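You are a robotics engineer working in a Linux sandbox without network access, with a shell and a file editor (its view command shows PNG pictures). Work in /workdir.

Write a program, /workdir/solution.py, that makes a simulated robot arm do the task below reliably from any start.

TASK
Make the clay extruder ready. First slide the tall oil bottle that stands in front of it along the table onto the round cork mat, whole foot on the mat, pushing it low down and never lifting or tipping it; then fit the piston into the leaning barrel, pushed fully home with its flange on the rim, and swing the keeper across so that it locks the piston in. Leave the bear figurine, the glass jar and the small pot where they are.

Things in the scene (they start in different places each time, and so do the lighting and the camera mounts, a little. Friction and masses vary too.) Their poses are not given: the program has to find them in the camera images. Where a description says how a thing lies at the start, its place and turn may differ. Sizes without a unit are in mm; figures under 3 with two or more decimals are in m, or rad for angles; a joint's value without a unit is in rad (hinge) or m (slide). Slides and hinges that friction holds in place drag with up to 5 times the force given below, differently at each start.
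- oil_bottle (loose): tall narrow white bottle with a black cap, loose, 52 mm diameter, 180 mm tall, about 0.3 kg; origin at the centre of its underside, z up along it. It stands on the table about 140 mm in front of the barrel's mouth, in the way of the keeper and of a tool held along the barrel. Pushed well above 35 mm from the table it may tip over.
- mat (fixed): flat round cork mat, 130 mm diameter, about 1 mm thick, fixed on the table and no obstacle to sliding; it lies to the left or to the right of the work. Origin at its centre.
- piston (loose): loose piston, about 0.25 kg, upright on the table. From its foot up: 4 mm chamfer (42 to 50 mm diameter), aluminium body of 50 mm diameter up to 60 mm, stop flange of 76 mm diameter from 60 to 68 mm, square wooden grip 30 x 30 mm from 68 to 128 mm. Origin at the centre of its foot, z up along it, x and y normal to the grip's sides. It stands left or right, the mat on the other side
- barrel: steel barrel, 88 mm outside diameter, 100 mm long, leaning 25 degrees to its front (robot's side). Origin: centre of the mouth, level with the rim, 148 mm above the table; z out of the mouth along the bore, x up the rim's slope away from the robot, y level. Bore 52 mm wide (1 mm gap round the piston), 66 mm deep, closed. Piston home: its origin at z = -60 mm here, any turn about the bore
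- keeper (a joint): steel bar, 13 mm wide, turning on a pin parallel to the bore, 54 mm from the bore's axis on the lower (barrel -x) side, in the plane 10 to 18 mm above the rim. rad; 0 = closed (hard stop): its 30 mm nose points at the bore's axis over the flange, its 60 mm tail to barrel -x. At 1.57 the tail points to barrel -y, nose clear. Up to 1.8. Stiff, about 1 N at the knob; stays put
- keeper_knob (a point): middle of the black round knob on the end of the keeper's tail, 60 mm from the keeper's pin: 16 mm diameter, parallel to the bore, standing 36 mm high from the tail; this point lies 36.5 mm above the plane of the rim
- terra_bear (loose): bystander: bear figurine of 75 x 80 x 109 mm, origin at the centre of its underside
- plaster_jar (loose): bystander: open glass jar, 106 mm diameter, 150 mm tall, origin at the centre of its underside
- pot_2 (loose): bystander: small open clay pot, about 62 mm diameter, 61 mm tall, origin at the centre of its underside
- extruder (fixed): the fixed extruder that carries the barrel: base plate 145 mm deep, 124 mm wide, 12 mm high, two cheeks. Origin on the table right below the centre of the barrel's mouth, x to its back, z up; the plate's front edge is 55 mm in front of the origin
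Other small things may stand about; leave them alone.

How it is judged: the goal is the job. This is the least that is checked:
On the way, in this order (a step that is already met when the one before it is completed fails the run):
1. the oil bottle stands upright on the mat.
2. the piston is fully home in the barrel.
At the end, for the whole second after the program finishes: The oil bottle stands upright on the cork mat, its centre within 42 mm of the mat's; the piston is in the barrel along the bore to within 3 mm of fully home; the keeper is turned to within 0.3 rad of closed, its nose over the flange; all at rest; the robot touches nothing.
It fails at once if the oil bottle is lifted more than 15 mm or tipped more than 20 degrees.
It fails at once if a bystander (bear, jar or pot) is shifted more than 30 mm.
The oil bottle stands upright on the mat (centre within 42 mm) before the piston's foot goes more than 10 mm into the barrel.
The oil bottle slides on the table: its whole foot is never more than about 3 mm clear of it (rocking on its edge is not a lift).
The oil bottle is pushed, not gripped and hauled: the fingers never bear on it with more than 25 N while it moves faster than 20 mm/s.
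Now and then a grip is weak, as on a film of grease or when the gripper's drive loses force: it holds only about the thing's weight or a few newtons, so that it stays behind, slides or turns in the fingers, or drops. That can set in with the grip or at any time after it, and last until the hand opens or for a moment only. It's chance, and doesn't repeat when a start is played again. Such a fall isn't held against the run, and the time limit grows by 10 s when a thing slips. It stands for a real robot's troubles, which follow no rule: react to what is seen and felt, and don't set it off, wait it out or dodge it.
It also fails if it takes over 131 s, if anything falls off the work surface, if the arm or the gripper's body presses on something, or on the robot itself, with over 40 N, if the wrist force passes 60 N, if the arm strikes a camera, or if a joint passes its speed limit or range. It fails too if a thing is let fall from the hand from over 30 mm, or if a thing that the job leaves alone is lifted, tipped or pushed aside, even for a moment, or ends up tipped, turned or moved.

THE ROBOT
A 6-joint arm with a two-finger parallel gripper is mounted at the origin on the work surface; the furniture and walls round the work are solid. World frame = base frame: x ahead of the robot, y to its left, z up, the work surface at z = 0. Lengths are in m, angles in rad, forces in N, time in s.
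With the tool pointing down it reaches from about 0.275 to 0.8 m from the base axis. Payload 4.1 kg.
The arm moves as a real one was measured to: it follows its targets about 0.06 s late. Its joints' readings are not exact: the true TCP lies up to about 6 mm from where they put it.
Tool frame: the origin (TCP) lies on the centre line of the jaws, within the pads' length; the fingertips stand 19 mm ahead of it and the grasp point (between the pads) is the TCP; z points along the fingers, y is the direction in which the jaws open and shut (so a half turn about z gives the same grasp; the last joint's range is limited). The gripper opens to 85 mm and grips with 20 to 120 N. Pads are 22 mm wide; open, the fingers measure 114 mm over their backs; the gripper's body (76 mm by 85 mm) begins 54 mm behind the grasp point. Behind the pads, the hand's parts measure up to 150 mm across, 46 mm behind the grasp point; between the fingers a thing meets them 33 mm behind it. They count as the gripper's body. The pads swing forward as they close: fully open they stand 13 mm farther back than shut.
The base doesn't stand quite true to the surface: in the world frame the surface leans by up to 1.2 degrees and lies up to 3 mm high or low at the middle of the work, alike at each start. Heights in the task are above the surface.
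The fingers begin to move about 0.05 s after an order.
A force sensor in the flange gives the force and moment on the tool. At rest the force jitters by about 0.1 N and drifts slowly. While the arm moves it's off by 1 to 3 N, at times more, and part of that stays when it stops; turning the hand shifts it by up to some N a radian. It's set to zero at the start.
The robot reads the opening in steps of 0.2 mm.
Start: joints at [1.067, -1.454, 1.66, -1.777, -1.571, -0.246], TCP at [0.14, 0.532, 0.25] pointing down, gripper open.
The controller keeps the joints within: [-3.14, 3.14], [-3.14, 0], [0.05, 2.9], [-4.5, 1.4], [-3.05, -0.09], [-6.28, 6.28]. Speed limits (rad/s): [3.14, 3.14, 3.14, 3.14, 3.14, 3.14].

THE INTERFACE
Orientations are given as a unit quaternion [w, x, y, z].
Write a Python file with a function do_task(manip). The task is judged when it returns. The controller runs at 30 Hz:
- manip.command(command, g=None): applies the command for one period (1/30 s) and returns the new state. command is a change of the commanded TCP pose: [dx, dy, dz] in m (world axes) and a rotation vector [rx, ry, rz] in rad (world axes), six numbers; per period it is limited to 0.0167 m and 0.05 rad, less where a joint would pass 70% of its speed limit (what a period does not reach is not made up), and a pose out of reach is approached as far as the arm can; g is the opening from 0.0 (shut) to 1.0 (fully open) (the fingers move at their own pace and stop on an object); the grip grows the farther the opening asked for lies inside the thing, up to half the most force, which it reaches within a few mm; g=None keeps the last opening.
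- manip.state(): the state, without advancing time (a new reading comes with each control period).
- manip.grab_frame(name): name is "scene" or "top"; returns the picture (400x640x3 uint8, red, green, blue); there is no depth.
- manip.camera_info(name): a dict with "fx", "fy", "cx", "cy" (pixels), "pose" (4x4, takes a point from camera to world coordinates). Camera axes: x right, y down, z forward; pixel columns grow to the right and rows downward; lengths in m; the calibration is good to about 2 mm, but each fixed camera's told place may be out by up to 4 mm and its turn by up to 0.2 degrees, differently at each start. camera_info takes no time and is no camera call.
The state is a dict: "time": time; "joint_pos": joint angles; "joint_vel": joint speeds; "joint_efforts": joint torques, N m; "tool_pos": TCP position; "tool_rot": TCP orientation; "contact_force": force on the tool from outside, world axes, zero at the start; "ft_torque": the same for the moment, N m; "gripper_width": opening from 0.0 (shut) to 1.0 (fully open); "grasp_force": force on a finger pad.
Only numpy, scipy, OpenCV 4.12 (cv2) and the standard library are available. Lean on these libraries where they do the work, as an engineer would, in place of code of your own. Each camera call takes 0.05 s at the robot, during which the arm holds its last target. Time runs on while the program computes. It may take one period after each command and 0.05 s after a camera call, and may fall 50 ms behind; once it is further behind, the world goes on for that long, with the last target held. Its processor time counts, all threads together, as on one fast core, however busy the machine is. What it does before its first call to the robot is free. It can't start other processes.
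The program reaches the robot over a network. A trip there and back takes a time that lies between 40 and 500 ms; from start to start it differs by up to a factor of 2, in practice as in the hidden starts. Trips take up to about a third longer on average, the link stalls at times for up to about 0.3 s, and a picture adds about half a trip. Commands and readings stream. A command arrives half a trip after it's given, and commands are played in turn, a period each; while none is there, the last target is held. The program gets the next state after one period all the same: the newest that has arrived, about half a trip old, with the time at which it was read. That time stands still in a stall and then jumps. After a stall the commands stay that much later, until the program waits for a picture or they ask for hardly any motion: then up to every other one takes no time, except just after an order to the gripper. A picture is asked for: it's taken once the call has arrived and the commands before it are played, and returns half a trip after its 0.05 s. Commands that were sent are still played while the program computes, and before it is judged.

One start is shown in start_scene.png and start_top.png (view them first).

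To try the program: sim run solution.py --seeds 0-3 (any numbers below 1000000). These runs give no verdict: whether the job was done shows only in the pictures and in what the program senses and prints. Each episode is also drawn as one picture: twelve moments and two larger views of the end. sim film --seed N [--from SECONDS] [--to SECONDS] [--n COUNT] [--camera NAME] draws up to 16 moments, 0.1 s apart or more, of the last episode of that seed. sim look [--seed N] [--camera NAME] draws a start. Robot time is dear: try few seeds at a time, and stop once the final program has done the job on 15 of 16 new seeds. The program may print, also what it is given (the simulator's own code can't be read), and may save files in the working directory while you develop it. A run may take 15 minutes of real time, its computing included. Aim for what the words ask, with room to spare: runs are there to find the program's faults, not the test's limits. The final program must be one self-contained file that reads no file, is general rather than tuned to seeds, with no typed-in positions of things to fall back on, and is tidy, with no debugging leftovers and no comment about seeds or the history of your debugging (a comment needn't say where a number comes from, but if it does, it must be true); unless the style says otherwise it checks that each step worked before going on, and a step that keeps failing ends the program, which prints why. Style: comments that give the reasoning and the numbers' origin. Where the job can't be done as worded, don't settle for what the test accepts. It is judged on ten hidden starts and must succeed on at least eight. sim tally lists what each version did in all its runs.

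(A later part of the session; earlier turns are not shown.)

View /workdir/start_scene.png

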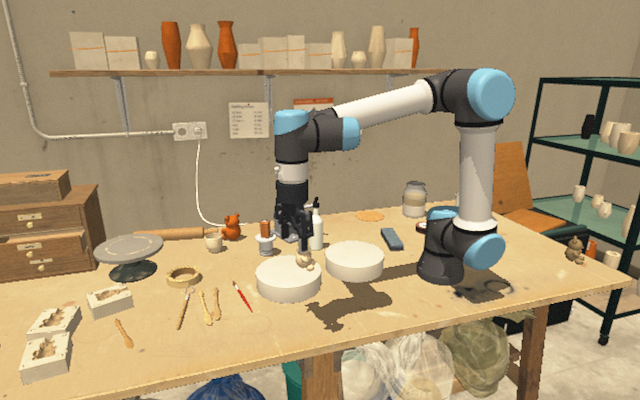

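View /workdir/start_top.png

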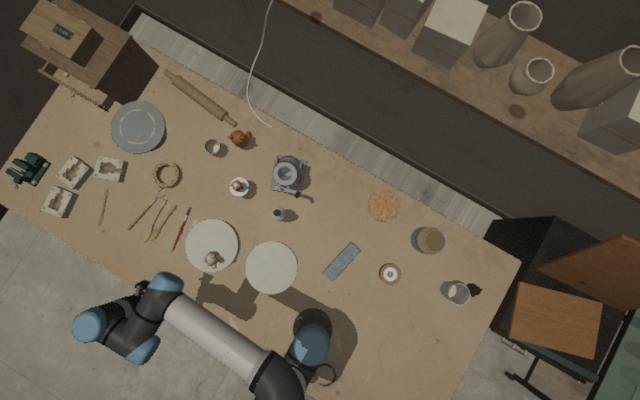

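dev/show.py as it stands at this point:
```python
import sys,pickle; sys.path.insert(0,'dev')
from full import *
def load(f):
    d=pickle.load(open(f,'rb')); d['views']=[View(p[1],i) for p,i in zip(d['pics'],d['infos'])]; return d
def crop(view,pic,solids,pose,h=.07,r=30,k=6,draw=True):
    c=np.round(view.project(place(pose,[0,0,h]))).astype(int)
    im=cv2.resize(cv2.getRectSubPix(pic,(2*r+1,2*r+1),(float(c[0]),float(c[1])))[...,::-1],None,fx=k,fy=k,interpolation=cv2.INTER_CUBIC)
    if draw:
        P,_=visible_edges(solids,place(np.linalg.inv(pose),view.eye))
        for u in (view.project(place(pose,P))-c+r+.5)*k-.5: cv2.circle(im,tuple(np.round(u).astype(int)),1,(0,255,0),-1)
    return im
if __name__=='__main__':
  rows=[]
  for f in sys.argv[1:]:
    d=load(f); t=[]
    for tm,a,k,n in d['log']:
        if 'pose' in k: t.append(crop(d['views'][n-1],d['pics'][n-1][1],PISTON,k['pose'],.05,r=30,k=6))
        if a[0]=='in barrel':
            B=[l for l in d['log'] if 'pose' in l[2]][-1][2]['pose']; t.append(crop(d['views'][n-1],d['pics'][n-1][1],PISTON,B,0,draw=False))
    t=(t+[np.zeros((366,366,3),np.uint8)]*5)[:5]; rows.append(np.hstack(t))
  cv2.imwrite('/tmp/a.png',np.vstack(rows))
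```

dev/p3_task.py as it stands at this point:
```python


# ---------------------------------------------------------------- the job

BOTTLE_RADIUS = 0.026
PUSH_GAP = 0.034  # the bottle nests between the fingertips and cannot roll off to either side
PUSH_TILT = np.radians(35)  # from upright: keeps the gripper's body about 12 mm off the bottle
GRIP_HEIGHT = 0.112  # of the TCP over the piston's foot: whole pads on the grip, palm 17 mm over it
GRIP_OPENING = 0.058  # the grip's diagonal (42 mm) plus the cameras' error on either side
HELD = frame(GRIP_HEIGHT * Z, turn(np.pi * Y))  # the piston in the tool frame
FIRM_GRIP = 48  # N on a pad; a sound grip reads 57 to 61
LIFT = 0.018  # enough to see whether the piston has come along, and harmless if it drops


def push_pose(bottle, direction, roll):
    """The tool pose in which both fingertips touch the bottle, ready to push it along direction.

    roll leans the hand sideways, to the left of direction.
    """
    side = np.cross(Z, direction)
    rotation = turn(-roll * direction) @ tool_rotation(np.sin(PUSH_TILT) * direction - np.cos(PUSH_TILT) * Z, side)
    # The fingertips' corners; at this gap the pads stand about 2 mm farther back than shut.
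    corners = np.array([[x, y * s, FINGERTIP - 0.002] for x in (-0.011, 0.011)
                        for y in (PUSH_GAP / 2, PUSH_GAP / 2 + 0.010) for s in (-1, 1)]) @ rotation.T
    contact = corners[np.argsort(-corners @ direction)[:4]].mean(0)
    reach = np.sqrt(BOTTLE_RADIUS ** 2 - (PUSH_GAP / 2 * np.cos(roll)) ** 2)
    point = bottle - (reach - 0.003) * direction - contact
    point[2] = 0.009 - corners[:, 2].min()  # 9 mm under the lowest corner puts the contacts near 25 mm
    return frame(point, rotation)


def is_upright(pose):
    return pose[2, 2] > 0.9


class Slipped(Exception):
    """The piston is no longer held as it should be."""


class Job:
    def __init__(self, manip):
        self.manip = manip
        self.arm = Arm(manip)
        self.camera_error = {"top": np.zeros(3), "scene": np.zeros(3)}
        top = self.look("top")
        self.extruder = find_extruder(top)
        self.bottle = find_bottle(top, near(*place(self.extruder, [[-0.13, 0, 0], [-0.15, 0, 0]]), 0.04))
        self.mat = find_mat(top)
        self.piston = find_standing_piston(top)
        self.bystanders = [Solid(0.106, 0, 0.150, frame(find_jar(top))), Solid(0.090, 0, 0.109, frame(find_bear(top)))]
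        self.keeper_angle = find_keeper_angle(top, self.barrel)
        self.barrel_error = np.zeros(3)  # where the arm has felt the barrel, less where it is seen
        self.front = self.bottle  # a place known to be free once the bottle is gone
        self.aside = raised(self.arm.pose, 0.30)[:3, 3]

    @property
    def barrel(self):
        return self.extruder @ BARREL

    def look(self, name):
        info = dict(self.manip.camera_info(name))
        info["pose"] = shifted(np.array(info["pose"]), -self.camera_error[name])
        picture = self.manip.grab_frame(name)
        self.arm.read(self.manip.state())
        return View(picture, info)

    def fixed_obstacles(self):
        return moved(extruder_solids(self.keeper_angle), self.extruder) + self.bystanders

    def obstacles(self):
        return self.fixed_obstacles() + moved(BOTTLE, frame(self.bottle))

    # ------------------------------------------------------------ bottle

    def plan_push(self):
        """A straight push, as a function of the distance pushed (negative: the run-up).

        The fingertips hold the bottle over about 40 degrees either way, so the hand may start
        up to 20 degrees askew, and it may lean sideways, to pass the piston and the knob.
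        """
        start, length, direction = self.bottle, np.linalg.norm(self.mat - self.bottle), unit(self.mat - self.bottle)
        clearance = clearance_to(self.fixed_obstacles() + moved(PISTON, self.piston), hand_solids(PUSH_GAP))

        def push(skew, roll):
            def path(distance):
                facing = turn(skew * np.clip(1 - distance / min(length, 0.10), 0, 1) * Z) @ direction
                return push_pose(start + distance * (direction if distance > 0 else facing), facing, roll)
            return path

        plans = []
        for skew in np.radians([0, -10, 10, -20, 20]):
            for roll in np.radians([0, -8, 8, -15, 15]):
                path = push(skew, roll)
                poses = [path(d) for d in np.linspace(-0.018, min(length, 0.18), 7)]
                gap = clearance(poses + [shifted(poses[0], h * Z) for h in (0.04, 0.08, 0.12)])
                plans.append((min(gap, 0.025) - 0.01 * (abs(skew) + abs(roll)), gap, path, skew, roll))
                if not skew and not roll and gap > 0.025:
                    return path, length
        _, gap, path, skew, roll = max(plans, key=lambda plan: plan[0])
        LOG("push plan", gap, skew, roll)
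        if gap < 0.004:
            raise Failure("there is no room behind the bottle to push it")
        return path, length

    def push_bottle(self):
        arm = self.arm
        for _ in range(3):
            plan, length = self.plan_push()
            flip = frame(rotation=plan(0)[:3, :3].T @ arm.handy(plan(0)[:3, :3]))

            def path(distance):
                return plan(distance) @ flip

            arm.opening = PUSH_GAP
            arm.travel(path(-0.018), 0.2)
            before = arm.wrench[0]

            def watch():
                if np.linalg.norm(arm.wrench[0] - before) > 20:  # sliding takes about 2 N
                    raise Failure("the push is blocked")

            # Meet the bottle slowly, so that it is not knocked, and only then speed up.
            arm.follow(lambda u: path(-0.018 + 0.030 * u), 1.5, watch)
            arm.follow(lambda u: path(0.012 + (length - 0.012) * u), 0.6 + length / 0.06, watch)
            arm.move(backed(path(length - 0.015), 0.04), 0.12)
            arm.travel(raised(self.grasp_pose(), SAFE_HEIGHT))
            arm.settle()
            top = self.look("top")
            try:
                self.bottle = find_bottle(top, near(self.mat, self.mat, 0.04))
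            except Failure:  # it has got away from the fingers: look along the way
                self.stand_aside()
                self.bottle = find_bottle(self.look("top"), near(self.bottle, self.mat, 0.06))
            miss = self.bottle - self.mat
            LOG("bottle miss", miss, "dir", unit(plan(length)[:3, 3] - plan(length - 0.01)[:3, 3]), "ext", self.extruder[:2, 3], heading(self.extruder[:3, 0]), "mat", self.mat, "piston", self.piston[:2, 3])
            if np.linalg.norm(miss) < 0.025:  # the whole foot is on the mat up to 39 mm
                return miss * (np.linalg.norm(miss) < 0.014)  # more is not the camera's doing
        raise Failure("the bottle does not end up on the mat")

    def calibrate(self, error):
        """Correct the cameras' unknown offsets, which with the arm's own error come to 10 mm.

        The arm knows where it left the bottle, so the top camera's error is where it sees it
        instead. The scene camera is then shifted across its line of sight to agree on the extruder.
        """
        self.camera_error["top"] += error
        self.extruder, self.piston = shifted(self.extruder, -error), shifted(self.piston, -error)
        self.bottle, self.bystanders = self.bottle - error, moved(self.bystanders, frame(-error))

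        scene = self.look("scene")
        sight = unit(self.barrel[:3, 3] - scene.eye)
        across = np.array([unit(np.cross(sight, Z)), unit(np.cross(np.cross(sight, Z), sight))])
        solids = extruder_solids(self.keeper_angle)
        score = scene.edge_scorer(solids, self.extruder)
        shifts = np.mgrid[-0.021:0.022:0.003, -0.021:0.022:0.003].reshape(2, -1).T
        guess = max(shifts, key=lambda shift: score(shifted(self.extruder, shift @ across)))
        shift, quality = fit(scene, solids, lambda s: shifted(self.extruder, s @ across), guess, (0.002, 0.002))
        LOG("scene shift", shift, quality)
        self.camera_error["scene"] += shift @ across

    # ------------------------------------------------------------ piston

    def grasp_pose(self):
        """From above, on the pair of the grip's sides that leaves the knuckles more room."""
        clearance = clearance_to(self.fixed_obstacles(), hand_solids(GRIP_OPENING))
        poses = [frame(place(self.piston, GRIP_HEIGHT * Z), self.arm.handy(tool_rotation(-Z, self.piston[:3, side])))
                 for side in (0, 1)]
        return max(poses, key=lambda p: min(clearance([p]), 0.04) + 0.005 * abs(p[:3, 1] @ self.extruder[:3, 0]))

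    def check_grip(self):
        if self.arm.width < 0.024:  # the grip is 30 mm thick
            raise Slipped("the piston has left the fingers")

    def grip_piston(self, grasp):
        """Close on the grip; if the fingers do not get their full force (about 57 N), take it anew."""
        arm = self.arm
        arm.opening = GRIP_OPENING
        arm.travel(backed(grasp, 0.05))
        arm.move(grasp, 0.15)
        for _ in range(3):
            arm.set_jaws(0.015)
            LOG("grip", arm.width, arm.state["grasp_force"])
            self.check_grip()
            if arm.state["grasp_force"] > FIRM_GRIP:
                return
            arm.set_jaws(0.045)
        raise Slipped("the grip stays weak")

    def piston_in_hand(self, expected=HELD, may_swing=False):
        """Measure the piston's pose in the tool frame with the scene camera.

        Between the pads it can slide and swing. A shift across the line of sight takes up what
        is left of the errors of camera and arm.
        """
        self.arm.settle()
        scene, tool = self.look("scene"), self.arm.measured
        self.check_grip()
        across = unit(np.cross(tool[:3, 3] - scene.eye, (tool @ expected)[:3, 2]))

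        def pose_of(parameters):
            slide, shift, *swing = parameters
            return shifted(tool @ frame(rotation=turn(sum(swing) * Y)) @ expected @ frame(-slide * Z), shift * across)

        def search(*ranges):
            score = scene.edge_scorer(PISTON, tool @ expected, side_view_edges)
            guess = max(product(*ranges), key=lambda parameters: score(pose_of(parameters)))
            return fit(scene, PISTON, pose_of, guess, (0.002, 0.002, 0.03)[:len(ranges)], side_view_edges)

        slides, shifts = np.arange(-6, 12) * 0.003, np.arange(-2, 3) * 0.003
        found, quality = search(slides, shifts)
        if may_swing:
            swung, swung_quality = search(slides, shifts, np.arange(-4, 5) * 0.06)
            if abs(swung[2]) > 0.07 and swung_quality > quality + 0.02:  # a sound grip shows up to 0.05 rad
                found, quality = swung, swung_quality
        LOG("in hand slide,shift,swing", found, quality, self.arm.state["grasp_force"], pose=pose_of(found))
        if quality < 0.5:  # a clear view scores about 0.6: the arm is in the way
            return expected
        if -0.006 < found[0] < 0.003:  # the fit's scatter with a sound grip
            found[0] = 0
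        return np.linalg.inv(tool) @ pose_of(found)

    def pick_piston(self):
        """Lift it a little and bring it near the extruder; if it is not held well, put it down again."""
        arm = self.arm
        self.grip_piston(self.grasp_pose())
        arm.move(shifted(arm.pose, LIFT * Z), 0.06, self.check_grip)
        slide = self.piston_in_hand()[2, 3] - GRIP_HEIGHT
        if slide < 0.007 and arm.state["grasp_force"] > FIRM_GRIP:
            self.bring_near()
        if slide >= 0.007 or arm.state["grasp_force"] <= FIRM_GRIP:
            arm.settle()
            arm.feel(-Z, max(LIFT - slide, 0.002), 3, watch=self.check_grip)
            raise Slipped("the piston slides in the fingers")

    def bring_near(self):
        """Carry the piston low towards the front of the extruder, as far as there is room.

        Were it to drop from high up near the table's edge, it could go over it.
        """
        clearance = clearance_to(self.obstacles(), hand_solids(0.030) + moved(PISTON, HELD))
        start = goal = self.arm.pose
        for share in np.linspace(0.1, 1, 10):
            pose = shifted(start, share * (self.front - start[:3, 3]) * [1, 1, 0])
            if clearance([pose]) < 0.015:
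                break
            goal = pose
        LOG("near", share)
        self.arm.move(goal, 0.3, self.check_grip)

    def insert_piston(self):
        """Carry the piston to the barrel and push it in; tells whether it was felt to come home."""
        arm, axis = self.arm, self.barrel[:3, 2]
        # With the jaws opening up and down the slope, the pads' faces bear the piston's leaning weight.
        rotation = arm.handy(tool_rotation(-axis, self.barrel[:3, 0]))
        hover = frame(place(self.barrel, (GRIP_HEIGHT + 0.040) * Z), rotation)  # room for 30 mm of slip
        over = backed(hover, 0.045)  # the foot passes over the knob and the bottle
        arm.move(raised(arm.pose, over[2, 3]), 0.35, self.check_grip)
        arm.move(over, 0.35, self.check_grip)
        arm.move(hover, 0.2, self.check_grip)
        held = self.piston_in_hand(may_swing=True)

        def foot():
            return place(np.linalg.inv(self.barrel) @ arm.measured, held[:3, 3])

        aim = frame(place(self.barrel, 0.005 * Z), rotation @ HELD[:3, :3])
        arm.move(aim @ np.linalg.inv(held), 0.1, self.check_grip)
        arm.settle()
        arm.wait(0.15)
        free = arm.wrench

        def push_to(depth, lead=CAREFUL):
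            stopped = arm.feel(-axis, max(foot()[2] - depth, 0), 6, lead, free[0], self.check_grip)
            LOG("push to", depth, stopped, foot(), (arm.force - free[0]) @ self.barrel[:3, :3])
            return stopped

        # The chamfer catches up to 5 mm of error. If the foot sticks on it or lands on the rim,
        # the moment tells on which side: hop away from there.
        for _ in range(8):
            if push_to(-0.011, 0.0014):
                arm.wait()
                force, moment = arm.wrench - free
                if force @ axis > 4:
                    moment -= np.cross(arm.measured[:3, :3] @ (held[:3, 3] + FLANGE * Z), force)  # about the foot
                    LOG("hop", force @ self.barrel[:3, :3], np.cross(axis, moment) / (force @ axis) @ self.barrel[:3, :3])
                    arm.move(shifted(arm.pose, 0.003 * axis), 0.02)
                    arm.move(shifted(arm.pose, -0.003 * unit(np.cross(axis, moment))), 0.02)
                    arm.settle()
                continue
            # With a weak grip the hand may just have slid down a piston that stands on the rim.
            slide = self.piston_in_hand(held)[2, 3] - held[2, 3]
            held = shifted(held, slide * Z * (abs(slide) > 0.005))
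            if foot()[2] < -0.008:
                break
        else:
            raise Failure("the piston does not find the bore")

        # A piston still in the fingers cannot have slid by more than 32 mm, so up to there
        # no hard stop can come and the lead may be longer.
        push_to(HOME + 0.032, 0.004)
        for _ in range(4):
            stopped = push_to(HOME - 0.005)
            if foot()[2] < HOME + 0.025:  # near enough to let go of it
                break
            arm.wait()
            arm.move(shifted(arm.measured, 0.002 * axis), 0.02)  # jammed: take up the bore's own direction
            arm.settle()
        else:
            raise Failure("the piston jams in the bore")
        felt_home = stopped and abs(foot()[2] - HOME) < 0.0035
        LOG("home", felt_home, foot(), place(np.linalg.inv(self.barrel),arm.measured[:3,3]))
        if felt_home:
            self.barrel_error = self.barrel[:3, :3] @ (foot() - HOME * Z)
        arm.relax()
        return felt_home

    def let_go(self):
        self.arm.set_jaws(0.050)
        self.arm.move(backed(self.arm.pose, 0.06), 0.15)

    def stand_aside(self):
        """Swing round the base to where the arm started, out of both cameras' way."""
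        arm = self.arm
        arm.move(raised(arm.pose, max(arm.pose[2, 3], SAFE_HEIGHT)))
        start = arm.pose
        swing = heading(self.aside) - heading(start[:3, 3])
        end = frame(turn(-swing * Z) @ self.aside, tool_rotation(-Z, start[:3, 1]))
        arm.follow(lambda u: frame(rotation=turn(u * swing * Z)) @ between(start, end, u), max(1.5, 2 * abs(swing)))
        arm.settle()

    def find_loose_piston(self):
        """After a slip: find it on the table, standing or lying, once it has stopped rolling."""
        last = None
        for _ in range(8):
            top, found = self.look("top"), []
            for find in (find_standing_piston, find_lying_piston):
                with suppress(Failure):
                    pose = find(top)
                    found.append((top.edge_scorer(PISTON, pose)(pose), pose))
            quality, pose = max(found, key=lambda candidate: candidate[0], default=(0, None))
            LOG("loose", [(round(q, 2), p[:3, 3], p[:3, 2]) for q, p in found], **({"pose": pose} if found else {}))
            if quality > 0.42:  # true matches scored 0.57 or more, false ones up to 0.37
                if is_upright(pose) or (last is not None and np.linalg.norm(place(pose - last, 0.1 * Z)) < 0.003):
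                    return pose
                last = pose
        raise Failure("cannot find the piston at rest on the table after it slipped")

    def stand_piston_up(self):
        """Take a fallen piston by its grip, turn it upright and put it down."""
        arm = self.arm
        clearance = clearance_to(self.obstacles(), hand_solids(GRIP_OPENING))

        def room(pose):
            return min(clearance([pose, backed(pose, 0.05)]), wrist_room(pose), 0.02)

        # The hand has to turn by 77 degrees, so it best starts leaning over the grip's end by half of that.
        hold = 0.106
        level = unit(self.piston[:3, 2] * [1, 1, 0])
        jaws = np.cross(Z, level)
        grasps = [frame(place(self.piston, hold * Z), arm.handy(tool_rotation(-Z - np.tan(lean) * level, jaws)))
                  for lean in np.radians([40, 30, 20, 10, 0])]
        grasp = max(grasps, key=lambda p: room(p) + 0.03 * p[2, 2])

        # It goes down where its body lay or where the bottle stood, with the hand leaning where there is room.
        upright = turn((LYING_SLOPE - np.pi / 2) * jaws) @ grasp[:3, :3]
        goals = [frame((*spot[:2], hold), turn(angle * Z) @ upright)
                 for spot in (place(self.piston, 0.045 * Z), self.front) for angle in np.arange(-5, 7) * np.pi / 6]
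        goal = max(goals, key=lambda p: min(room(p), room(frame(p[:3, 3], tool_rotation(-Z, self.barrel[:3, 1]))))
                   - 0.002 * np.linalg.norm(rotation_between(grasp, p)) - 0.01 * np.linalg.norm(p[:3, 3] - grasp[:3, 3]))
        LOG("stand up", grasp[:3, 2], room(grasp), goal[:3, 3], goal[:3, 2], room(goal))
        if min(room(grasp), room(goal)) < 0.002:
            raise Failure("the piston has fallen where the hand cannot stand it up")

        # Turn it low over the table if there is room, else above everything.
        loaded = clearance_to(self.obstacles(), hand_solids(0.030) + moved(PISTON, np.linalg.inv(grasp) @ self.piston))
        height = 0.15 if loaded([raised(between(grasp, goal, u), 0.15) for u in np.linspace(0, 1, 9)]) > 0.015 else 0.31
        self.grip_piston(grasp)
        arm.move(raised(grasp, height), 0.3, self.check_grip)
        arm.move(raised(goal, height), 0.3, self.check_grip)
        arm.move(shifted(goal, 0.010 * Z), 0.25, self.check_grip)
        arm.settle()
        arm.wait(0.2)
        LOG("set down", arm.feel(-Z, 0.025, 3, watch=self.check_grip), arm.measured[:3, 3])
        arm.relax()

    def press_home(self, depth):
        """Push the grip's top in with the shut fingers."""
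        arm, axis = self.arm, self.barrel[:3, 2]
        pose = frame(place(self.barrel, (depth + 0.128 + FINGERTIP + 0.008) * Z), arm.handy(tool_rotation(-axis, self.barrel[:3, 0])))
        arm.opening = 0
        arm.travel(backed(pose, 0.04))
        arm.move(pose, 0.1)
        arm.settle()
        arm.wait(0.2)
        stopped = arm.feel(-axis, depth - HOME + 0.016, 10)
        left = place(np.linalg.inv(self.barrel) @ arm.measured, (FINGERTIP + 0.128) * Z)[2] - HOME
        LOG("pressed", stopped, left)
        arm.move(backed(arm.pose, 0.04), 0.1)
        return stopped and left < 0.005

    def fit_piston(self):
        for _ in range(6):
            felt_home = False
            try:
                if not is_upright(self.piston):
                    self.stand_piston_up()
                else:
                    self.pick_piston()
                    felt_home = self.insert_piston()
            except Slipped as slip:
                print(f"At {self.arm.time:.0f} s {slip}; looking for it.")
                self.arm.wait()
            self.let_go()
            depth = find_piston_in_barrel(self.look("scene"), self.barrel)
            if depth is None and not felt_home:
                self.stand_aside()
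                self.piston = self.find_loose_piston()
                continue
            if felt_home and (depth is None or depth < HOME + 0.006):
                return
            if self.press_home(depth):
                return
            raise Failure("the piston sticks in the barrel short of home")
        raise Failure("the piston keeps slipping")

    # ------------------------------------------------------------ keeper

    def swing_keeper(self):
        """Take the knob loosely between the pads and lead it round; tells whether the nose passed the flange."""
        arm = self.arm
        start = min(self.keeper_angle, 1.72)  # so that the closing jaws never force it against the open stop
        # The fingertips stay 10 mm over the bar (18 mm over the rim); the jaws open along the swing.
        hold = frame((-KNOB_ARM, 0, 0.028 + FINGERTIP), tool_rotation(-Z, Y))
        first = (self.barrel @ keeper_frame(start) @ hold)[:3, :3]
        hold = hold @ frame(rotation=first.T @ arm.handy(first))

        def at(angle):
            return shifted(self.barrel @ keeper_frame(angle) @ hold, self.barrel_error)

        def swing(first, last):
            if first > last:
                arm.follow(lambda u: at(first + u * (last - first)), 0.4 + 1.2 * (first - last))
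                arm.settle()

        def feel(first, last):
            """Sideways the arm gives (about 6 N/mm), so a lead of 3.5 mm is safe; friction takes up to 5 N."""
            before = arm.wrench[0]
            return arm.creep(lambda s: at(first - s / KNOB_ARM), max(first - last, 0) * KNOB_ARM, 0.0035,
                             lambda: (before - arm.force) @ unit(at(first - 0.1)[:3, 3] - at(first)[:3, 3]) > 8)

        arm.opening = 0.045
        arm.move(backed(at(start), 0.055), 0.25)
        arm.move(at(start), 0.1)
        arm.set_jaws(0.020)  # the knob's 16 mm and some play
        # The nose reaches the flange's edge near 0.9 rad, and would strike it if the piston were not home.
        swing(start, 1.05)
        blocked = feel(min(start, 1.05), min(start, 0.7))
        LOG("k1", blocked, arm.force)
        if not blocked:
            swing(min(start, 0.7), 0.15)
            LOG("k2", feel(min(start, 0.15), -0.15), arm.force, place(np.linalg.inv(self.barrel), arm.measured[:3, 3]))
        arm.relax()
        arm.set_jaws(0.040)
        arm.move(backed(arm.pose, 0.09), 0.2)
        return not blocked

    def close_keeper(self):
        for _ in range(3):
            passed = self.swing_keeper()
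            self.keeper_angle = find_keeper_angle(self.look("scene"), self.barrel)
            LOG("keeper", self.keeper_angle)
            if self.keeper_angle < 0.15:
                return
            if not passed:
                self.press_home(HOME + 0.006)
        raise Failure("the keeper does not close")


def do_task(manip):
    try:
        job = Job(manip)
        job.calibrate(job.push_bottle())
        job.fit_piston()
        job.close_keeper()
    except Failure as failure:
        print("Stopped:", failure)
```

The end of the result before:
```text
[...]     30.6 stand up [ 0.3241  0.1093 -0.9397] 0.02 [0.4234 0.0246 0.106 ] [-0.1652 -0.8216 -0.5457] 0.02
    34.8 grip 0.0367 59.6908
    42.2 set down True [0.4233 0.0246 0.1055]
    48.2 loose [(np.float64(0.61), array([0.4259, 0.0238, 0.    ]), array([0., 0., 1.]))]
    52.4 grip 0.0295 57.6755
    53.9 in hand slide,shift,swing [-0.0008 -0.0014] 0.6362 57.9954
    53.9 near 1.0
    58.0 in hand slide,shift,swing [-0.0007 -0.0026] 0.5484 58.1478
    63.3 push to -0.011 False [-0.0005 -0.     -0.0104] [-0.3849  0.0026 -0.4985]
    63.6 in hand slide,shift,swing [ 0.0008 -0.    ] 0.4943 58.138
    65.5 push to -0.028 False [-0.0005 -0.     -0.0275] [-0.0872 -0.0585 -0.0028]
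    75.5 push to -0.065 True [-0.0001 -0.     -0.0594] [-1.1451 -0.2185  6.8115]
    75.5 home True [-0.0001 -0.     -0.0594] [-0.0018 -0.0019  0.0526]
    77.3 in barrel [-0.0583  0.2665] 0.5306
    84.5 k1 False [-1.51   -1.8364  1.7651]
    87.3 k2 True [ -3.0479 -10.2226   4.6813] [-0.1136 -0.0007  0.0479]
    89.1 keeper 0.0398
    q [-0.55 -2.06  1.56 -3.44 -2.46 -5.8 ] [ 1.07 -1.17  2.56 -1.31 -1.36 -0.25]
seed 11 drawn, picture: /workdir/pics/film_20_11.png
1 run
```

```bash
cd /workdir; cat > dev/ty.py <<'E'
from show import *
import glob
np.set_printoptions(precision=3,suppress=True,linewidth=220)
seen=set()
for f in sorted(glob.glob('data/r_*')):
    d=load(f)
    if not any(l[1][0]=='scene shift' for l in d['log']): continue
    top,scene=d['views'][0],d['views'][2]
    key=round(top.eye[0],5)
    if key in seen: continue
    seen.add(key)
    e=find_extruder(top); p=np.r_[e[:2,3],heading(e[:3,0])]; ka=find_keeper_angle(top,e@BARREL)
    body=extruder_solids(); body=body[:3]+body[5:]
    sight=unit(e[:3,3]-scene.eye); across=np.array([unit(np.cross(sight,Z)),unit(np.cross(np.cross(sight,Z),sight))])
    out=[p[2]]
    for solids in (body,body[:3],extruder_solids(ka)):
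        out.append(max((fit(top,solids,standing,p+[0,0,dy],(.002,.002,.04)) for dy in(-.05,0,.05)),key=lambda r:r[1])[0][2])
    for solids in (body,extruder_solids(ka)):
        po=lambda s:shifted(standing((*p[:2],s[2])),s[:2]@across)
        sc=scene.edge_scorer(solids,e)
        g=max(product(np.arange(-7,8)*.003,np.arange(-7,8)*.003,p[2]+np.arange(-2,3)*.04),key=lambda s:sc(po(np.array(s))))
        out.append(fit(scene,solids,po,g,(.002,.002,.03))[0][2])
    print(f[-12:],np.array(out))
E
python3 dev/ty.py
```

```text
15307857.pkl [0.187 0.217 0.188 0.192 0.245 0.24 ]
15315443.pkl [-0.222 -0.172 -0.179 -0.177 -0.167 -0.162]
09763412.pkl [0.042 0.051 0.051 0.045 0.057 0.113]
10564968.pkl [-0.07  -0.054 -0.043 -0.057  0.016  0.002]
10619944.pkl [-0.115 -0.109 -0.102 -0.109 -0.006 -0.006]
10653310.pkl [-0.194 -0.191 -0.193 -0.186 -0.231 -0.201]
85591713.pkl [0.127 0.133 0.134 0.126 0.092 0.093]
85709376.pkl [-0.113 -0.102 -0.107 -0.107 -0.035 -0.128]
62201189.pkl [0.118 0.14  0.138 0.119 0.193 0.177]
88344446.pkl [-0.166 -0.136 -0.142 -0.138 -0.202 -0.178]
69597648.pkl [-0.222 -0.202 -0.217 -0.209 -0.182 -0.183]
```

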